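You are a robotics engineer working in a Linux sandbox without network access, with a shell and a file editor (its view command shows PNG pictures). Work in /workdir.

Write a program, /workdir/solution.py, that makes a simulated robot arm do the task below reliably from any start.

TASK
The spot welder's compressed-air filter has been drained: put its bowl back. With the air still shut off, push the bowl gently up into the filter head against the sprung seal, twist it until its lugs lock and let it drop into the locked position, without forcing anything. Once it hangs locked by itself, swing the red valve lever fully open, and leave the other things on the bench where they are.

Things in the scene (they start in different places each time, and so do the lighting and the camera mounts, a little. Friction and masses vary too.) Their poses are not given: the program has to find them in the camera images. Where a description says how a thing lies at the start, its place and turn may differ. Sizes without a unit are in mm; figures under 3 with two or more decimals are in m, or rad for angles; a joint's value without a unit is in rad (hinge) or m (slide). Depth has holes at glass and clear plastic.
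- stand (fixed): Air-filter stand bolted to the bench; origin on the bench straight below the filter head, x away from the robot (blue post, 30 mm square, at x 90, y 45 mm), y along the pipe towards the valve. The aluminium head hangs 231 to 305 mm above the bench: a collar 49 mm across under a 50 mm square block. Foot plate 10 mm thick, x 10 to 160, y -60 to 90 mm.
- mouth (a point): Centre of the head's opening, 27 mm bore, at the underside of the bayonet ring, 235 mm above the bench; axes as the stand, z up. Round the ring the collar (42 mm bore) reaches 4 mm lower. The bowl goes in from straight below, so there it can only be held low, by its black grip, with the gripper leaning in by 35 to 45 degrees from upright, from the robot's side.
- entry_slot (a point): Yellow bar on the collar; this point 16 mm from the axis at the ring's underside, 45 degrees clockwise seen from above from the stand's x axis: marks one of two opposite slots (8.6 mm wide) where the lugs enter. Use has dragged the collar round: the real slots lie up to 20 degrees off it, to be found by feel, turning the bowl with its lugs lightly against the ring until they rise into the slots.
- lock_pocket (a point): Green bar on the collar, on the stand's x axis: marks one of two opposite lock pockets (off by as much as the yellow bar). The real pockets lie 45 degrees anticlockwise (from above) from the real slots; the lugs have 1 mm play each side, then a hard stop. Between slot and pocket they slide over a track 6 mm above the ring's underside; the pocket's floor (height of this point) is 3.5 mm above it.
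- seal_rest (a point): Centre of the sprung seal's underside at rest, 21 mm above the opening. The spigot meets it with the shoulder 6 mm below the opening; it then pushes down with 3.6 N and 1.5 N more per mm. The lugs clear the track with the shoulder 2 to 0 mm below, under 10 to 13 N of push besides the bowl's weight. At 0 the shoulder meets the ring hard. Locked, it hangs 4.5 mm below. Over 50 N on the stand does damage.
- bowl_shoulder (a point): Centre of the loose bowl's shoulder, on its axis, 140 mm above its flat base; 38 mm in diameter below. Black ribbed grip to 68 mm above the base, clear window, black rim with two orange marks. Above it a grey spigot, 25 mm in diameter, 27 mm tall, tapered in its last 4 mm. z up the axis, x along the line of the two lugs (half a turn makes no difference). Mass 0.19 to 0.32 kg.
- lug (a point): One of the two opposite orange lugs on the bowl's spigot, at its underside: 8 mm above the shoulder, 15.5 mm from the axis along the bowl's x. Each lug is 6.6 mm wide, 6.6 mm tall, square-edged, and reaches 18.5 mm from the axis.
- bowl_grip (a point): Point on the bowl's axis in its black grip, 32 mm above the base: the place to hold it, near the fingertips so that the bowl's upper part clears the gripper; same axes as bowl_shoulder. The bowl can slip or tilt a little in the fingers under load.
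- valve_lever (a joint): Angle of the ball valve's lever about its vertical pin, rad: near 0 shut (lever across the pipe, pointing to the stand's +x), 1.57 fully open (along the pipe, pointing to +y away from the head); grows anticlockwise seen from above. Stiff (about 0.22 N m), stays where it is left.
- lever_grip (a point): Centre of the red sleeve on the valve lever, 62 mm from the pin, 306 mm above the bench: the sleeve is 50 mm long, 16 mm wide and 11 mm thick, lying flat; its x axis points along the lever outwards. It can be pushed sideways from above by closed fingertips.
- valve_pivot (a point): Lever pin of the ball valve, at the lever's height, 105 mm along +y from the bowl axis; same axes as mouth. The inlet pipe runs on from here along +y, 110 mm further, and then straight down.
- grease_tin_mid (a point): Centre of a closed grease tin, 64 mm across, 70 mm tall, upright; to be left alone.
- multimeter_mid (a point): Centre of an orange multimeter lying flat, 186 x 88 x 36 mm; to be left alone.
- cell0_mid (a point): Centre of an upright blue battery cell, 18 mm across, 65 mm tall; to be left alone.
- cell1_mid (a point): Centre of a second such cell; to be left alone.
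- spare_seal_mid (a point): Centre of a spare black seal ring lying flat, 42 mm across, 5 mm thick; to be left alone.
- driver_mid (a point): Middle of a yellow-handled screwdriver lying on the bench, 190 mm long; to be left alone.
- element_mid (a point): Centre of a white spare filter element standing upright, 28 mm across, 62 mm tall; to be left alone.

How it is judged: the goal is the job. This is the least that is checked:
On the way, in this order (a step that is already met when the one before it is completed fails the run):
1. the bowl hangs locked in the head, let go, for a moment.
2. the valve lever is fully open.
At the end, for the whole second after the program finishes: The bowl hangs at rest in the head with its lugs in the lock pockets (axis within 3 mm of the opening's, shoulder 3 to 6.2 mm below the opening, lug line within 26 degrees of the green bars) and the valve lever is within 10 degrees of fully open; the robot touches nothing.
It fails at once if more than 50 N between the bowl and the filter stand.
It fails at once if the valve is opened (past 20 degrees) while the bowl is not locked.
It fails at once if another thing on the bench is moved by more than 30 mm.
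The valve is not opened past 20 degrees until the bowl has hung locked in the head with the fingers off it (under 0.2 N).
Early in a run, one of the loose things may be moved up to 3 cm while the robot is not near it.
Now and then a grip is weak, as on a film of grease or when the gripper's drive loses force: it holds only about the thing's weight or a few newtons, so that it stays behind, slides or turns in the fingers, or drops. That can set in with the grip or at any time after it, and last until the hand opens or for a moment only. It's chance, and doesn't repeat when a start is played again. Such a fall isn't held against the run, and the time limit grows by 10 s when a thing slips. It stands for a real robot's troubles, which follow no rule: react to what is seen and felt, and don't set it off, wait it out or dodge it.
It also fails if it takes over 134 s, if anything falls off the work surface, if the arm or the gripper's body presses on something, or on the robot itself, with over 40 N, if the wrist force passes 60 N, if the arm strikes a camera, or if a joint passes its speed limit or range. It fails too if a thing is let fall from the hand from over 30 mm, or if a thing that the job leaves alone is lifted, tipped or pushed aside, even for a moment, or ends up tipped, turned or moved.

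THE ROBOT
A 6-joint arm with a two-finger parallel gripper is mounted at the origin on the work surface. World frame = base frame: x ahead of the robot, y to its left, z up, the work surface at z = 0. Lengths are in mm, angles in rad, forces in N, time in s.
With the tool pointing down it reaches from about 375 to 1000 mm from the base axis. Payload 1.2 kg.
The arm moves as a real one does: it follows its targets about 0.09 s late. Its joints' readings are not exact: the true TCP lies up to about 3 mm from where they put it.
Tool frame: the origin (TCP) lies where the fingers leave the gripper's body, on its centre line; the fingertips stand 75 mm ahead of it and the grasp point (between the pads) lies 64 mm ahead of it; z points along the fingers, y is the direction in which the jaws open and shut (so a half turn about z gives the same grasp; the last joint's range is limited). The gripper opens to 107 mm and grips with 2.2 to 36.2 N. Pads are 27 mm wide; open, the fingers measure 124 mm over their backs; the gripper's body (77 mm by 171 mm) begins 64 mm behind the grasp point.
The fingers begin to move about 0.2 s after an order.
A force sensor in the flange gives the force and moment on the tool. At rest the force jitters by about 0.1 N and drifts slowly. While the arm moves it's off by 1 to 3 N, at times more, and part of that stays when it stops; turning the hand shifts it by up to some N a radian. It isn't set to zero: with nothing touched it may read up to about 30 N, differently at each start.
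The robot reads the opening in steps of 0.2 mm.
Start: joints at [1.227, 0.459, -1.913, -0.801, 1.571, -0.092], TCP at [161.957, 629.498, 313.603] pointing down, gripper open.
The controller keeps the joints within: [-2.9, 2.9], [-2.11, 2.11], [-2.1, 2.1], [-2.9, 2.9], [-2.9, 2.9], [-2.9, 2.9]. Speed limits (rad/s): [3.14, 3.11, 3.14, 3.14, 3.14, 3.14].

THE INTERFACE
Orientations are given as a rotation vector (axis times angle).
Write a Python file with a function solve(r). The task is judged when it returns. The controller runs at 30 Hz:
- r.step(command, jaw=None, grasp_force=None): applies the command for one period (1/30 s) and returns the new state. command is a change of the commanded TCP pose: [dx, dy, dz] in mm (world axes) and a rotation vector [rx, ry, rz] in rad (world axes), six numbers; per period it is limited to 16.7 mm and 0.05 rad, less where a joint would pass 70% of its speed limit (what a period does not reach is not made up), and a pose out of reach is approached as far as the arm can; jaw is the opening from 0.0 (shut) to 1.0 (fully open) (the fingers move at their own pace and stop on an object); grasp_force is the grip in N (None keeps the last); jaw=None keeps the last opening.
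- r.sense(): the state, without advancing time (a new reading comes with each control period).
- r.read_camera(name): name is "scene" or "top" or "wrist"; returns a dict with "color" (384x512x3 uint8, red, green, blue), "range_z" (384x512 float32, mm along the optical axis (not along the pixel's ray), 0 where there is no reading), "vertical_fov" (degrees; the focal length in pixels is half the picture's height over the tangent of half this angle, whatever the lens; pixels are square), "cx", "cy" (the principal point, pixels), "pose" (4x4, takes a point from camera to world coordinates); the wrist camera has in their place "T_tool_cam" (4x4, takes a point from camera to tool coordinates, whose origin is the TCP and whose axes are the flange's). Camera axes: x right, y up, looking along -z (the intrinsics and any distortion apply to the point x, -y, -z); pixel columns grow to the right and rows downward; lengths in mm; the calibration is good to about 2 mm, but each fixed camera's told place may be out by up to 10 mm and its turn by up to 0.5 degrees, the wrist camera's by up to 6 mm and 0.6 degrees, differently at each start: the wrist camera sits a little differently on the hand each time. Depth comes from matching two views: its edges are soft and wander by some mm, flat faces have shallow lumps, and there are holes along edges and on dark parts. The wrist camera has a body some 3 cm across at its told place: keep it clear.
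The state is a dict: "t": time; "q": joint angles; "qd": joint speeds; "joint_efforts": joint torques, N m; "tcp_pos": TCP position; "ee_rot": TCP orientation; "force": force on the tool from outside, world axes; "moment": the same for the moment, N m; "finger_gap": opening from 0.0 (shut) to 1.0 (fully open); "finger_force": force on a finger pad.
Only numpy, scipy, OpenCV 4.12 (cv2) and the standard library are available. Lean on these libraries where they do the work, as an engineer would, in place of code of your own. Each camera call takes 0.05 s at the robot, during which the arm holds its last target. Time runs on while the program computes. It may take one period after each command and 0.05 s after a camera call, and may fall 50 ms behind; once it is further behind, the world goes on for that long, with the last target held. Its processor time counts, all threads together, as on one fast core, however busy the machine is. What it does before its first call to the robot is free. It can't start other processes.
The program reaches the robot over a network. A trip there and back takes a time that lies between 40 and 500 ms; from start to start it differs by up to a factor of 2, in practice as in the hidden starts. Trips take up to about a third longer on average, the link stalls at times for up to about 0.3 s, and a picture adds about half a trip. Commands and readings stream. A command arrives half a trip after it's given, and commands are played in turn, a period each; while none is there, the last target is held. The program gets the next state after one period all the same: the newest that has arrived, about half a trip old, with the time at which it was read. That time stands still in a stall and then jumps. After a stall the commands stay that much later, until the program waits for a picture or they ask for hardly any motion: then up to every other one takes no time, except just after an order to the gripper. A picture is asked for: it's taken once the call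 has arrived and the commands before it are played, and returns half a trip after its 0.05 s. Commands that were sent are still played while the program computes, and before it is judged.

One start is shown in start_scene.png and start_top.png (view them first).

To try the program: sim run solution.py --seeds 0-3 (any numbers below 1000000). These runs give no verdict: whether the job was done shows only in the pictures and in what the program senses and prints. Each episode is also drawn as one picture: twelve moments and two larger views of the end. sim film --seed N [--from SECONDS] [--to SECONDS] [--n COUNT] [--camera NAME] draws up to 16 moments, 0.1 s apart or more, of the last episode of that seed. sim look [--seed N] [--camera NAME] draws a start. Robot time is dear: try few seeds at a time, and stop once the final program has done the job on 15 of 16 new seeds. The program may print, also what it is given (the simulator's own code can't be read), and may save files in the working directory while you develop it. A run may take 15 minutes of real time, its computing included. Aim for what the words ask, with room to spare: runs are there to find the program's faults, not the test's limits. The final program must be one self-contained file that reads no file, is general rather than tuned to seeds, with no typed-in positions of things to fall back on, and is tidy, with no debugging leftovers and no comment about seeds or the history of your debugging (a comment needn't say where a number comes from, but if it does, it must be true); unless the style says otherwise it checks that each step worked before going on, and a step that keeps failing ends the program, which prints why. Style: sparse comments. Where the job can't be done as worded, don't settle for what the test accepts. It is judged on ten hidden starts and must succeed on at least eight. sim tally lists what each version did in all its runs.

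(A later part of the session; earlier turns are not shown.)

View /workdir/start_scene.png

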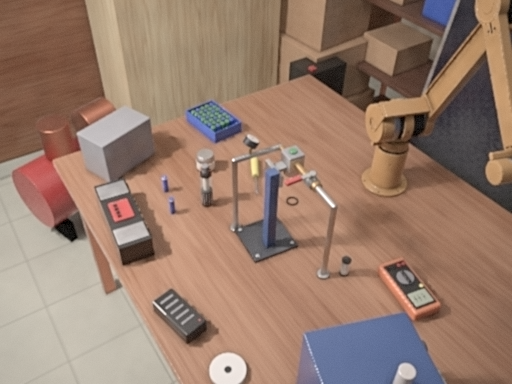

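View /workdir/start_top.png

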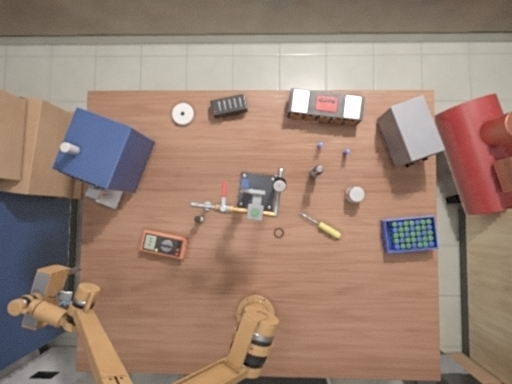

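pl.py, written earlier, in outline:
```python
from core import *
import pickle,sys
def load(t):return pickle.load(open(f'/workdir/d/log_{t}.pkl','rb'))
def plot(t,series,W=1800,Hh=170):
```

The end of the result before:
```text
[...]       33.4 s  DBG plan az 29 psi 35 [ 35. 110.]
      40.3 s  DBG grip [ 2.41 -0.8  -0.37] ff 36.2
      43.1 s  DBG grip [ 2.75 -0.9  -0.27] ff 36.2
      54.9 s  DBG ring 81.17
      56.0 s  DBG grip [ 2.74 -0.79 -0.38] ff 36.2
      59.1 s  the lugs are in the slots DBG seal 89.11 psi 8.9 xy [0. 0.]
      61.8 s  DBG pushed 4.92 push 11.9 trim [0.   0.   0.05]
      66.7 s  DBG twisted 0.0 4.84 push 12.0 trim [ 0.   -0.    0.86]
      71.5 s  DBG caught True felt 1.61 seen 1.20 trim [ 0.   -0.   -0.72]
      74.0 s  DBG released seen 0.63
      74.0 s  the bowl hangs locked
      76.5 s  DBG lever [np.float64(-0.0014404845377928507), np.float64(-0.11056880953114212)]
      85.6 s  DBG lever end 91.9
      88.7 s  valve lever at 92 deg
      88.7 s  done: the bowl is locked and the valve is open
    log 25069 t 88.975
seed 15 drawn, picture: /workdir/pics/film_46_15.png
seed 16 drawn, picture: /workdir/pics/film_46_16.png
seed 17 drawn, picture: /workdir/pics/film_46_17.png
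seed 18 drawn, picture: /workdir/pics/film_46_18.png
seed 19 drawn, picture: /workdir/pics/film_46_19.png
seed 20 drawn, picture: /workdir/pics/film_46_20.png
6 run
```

```bash
cd /workdir; python3 pl.py 2205 21.5 42 23159 73.5 81; python3 - <<'E'
from pl import *
for tag,a,b in ((2205,22,27),(25069,18.5,23),(23159,76,80)):
    S=[s for s in load(tag)[0] if a<s['t']<b][::3];print([(round(s['t'],1),round(s['finger_force']),round(s['finger_gap']*107,1)) for s in S])
r=[]
for tag,idx in ((2205,(1,2,5,6)),(25069,(3,4,5,6))):
    P=load(tag)[2];r.append(np.hstack([P[i][2]['color'][...,::-1] for i in idx]))
cv2.imwrite('m2.png',np.vstack(r))
E
sim film --seed 15 --from 22 --to 27 --n 12 --camera wrist
```

View /workdir/m.png

View /workdir/m2.png

```text
[(22.0, 36, 37.5), (22.2, 36, 37.5), (22.3, 36, 37.5), (22.4, 36, 37.5), (22.4, 36, 37.5), (22.5, 36, 37.5), (22.6, 36, 37.5), (22.8, 36, 37.5), (22.8, 36, 37.5), (22.9, 36, 37.5), (23.0, 36, 37.5), (23.1, 36, 37.5), (23.2, 36, 37.5), (23.3, 36, 37.5), (23.4, 36, 37.5), (23.5, 36, 37.5), (23.6, 36, 37.5), (23.7, 36, 37.5), (23.8, 36, 37.5), (24.0, 36, 37.5), (24.1, 36, 37.5), (24.2, 36, 37.5), (24.3, 36, 37.5), (24.4, 36, 37.5), (24.5, 36, 37.5), (24.6, 36, 37.5), (24.7, 36, 37.5), (24.8, 36, 37.5), (24.9, 36, 37.5), (25.0, 36, 37.5), (25.1, 36, 37.5), (25.2, 36, 37.5), (25.2, 36, 37.5), (25.3, 36, 37.5), (25.4, 36, 37.5), (25.6, 36, 37.5), (25.7, 37, 37.5), (25.8, 36, 37.7), (25.9, 36, 37.7), (26.0, 36, 37.7), (26.9, 36, 37.7), (27.0, 36, 37.7)]
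[(18.5, 0, 66.1), (18.7, 0, 66.1), (18.8, 0, 66.1), (18.9, 0, 66.1), (19.0, 0, 66.1), (19.1, 0, 66.1), (19.1, 0, 63.6), (19.2, 0, 60.2), (19.3, 0, 41.4), (19.5, 36, 37.5), (19.6, 36, 37.5), (19.7, 36, 37.5), (19.8, 36, 37.5), (19.9, 36, 37.5), (20.0, 36, 37.5), (20.1, 36, 37.5), (20.2, 36, 37.5), (20.3, 36, 37.5), (20.4, 36, 37.5), (20.5, 13, 37.7), (20.6, 36, 37.5), (20.6, 36, 37.5), (20.7, 36, 37.5), (20.9, 36, 37.5), (21.0, 36, 37.5), (21.1, 36, 37.5), (21.2, 36, 37.5), (21.2, 36, 37.5), (21.3, 36, 37.5), (21.5, 36, 37.5), (21.6, 36, 37.5), (21.7, 36, 37.5), (21.8, 36, 37.5), (21.9, 36, 37.5), (22.0, 36, 37.5), (22.1, 36, 37.5), (22.8, 36, 37.5), (22.8, 36, 37.5), (23.0, 36, 37.5)]
[(76.0, 36, 37.5), (76.1, 36, 37.5), (76.3, 36, 37.5), (76.4, 36, 37.5), (76.5, 36, 37.5), (76.5, 36, 37.5), (76.7, 36, 37.5), (76.8, 36, 37.5), (76.9, 36, 37.5), (77.0, 36, 37.5), (77.1, 36, 37.5), (77.2, 36, 37.5), (77.3, 36, 37.5), (77.3, 36, 37.5), (77.4, 36, 37.5), (77.5, 36, 37.5), (77.6, 36, 37.5), (77.8, 36, 37.5), (77.9, 36, 37.5), (78.0, 36, 37.5), (78.0, 36, 37.5), (78.2, 36, 37.5), (78.3, 36, 37.5), (78.4, 36, 37.5), (78.4, 36, 37.5), (78.5, 36, 37.5), (78.6, 36, 37.5), (78.7, 36, 37.5), (78.8, 36, 37.5), (78.9, 36, 37.5), (79.0, 36, 37.5), (79.2, 36, 37.5), (79.3, 36, 37.5), (79.3, 36, 37.5), (79.4, 36, 37.5), (79.5, 36, 37.5), (79.6, 36, 37.5), (79.8, 36, 37.5), (79.9, 36, 37.5), (79.9, 36, 37.5), (80.0, 36, 37.5), (80.0, 36, 37.5)]
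picture: /workdir/pics/part_1_15.png
Traceback (most recent call last):
  File "/workdir/pl.py", line 23, in <module>
    a=sys.argv[1:];cv2.imwrite('m.png',np.vstack([graph(a[i],float(a[i+1]),float(a[i+2])) for i in range(0,len(a),3)]))
                                                  ~~~~~^^^^^^^^^^^^^^^^^^^^^^^^^^^^^^^^^^
  File "/workdir/pl.py", line 18, in graph
    G=tool(0,lean).T@(-hold_pose(np.zeros(4),lean)[0]);B=g('tcp_pos')+R@G
                       ~~~~~~~~~^^^^^^^^^^^^^^^^^^
TypeError: hold_pose() takes 1 positional argument but 2 were given
```

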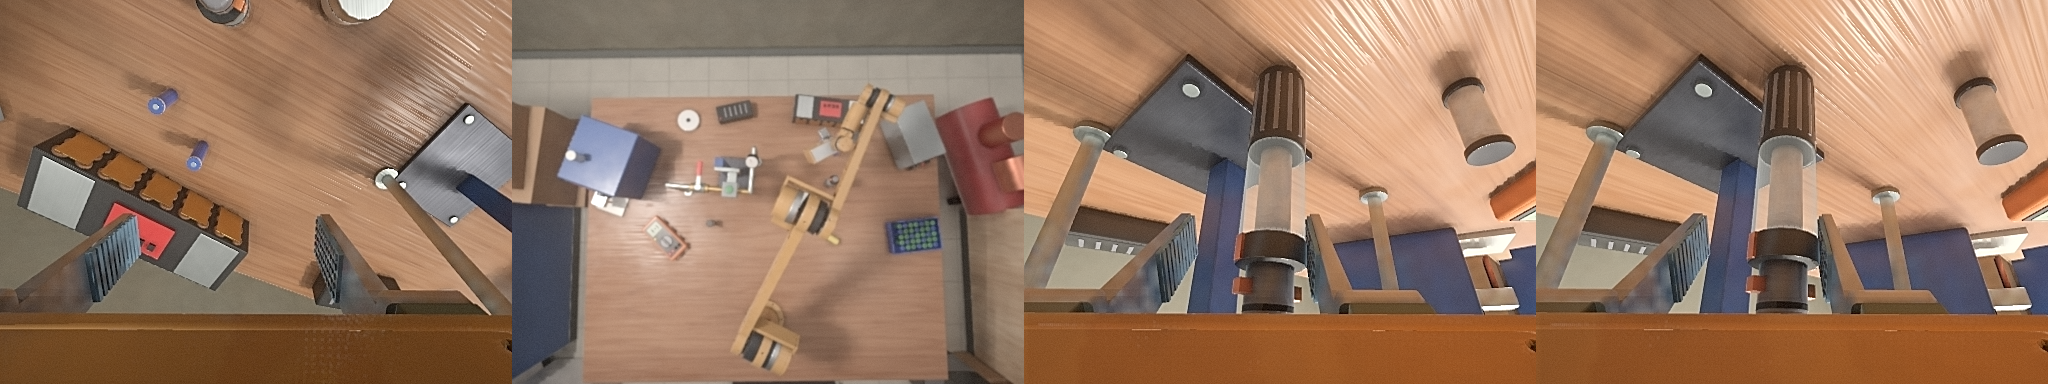

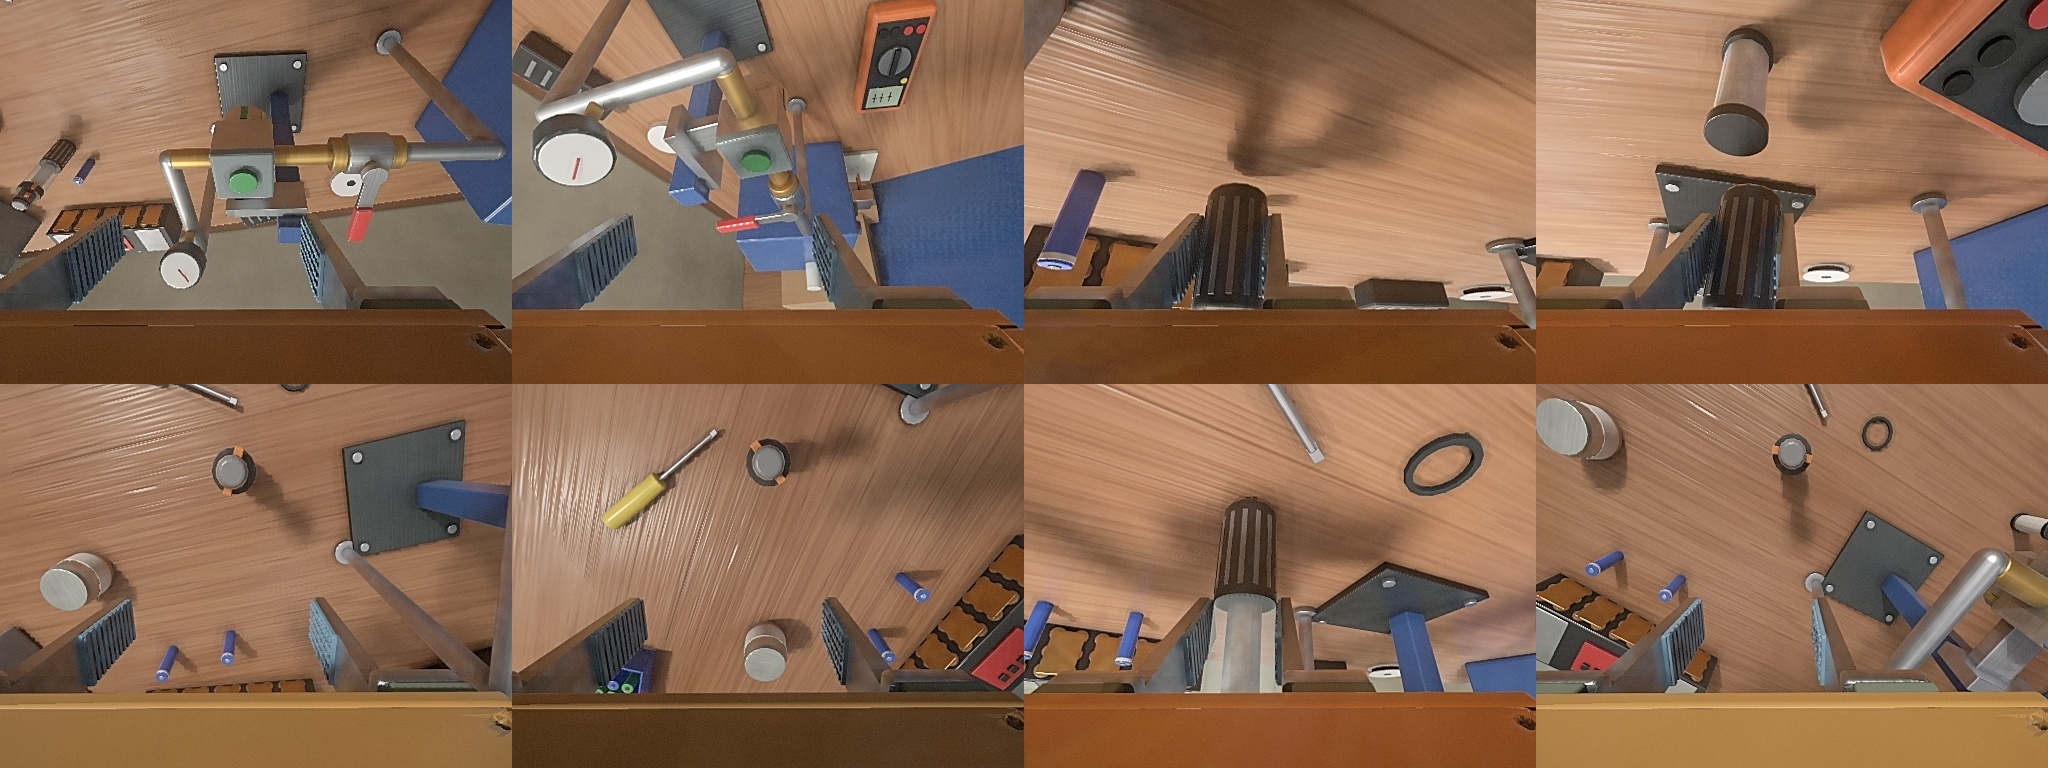

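```bash
cd /workdir; sed -i 's/hold_pose(np.zeros(4),lean)/hold_pose(np.zeros(4))/' pl.py; python3 pl.py 2205 21.5 32 23159 73.5 81; sim film --seed 15 --from 24.6 --to 26.1 --n 12 --camera wrist;  sim tally | tail -5
```

View /workdir/m.png

View /workdir/pics/part_2_15.png

```text
picture: /workdir/pics/part_2_15.png
version 14, t3.py: 1 runs, on seeds 12; peak wrist force 21 N, highest fall 0 mm, largest shift of a thing to be left alone 0 mm
version 15, t4.py: 1 runs, on seeds 13; peak wrist force 19 N, highest fall 0 mm, largest shift of a thing to be left alone 0 mm
version 16, t5.py: 1 runs, on seeds 14; peak wrist force 21 N, highest fall 0 mm, largest shift of a thing to be left alone 0 mm
version 17, dev.py: 6 runs, on seeds 15-20; peak wrist force 32 N, highest fall 0 mm, largest shift of a thing to be left alone 0 mm
The program as it stands hasn't run.
```

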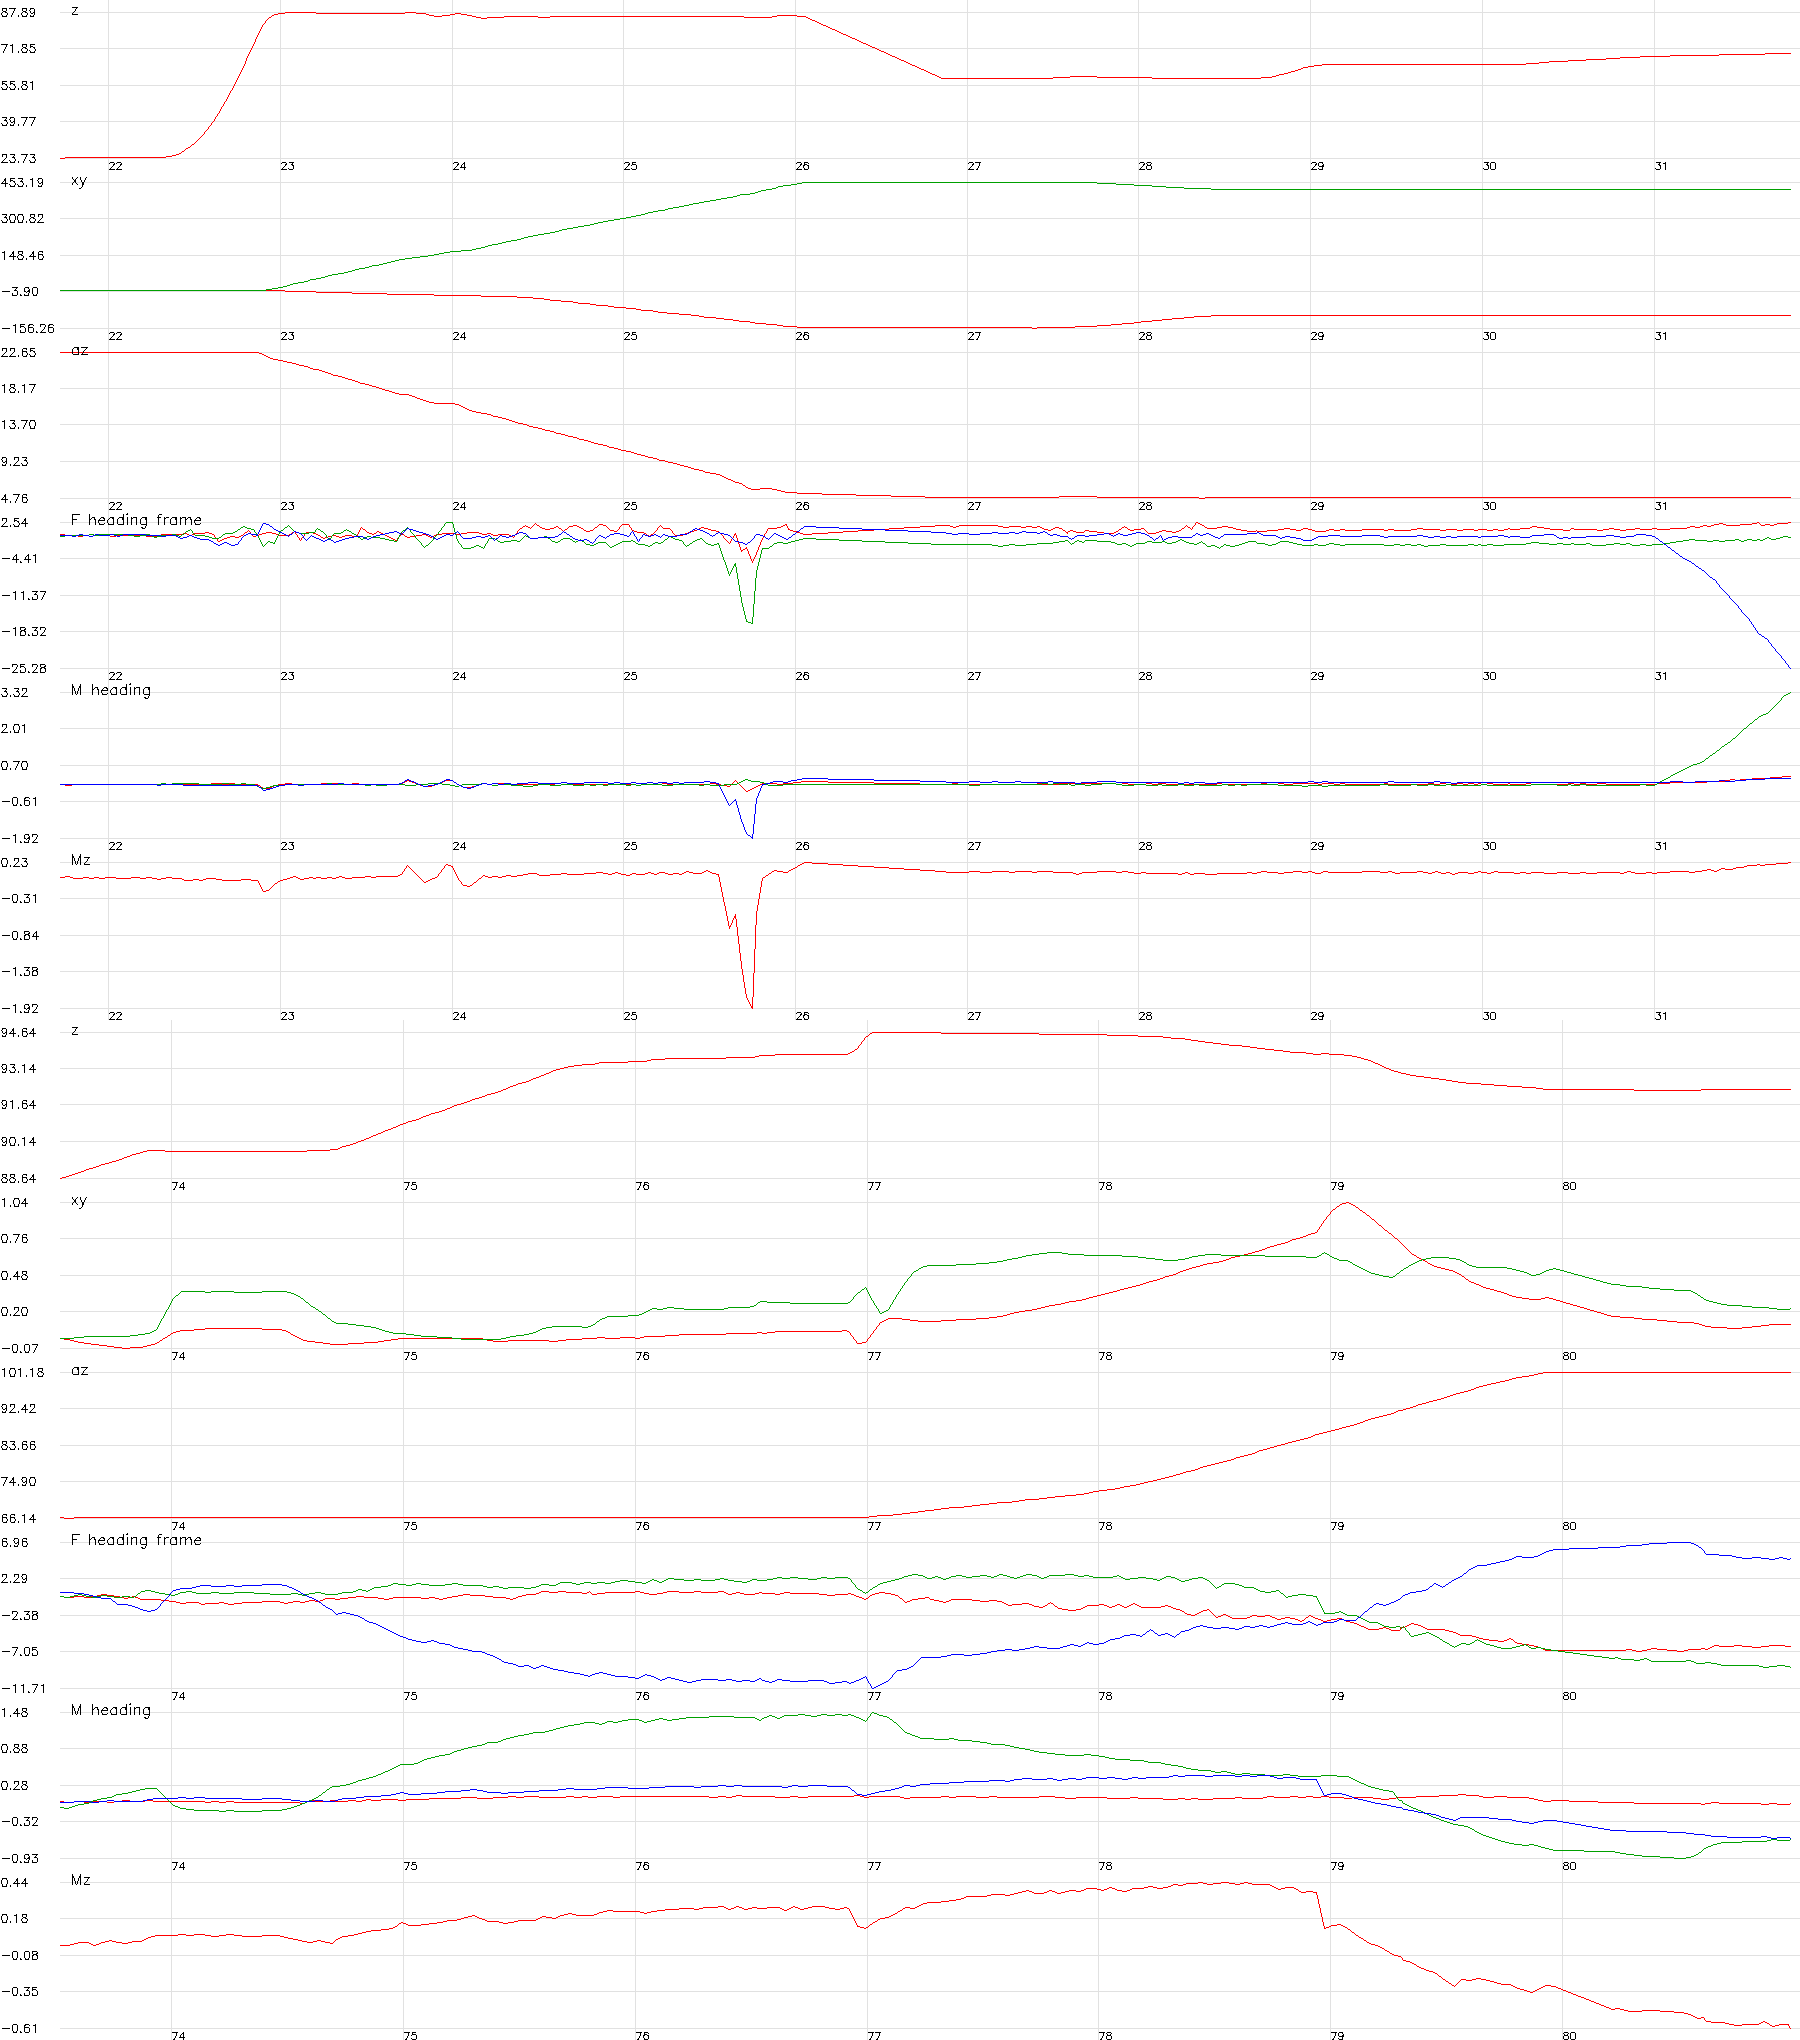

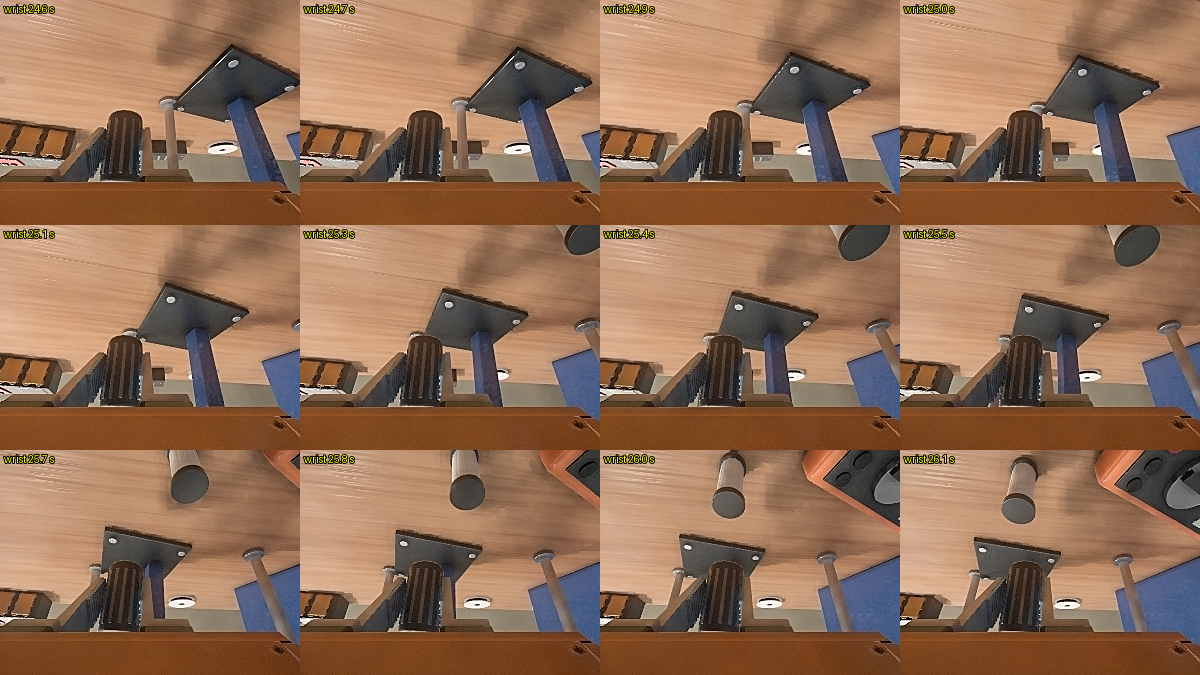

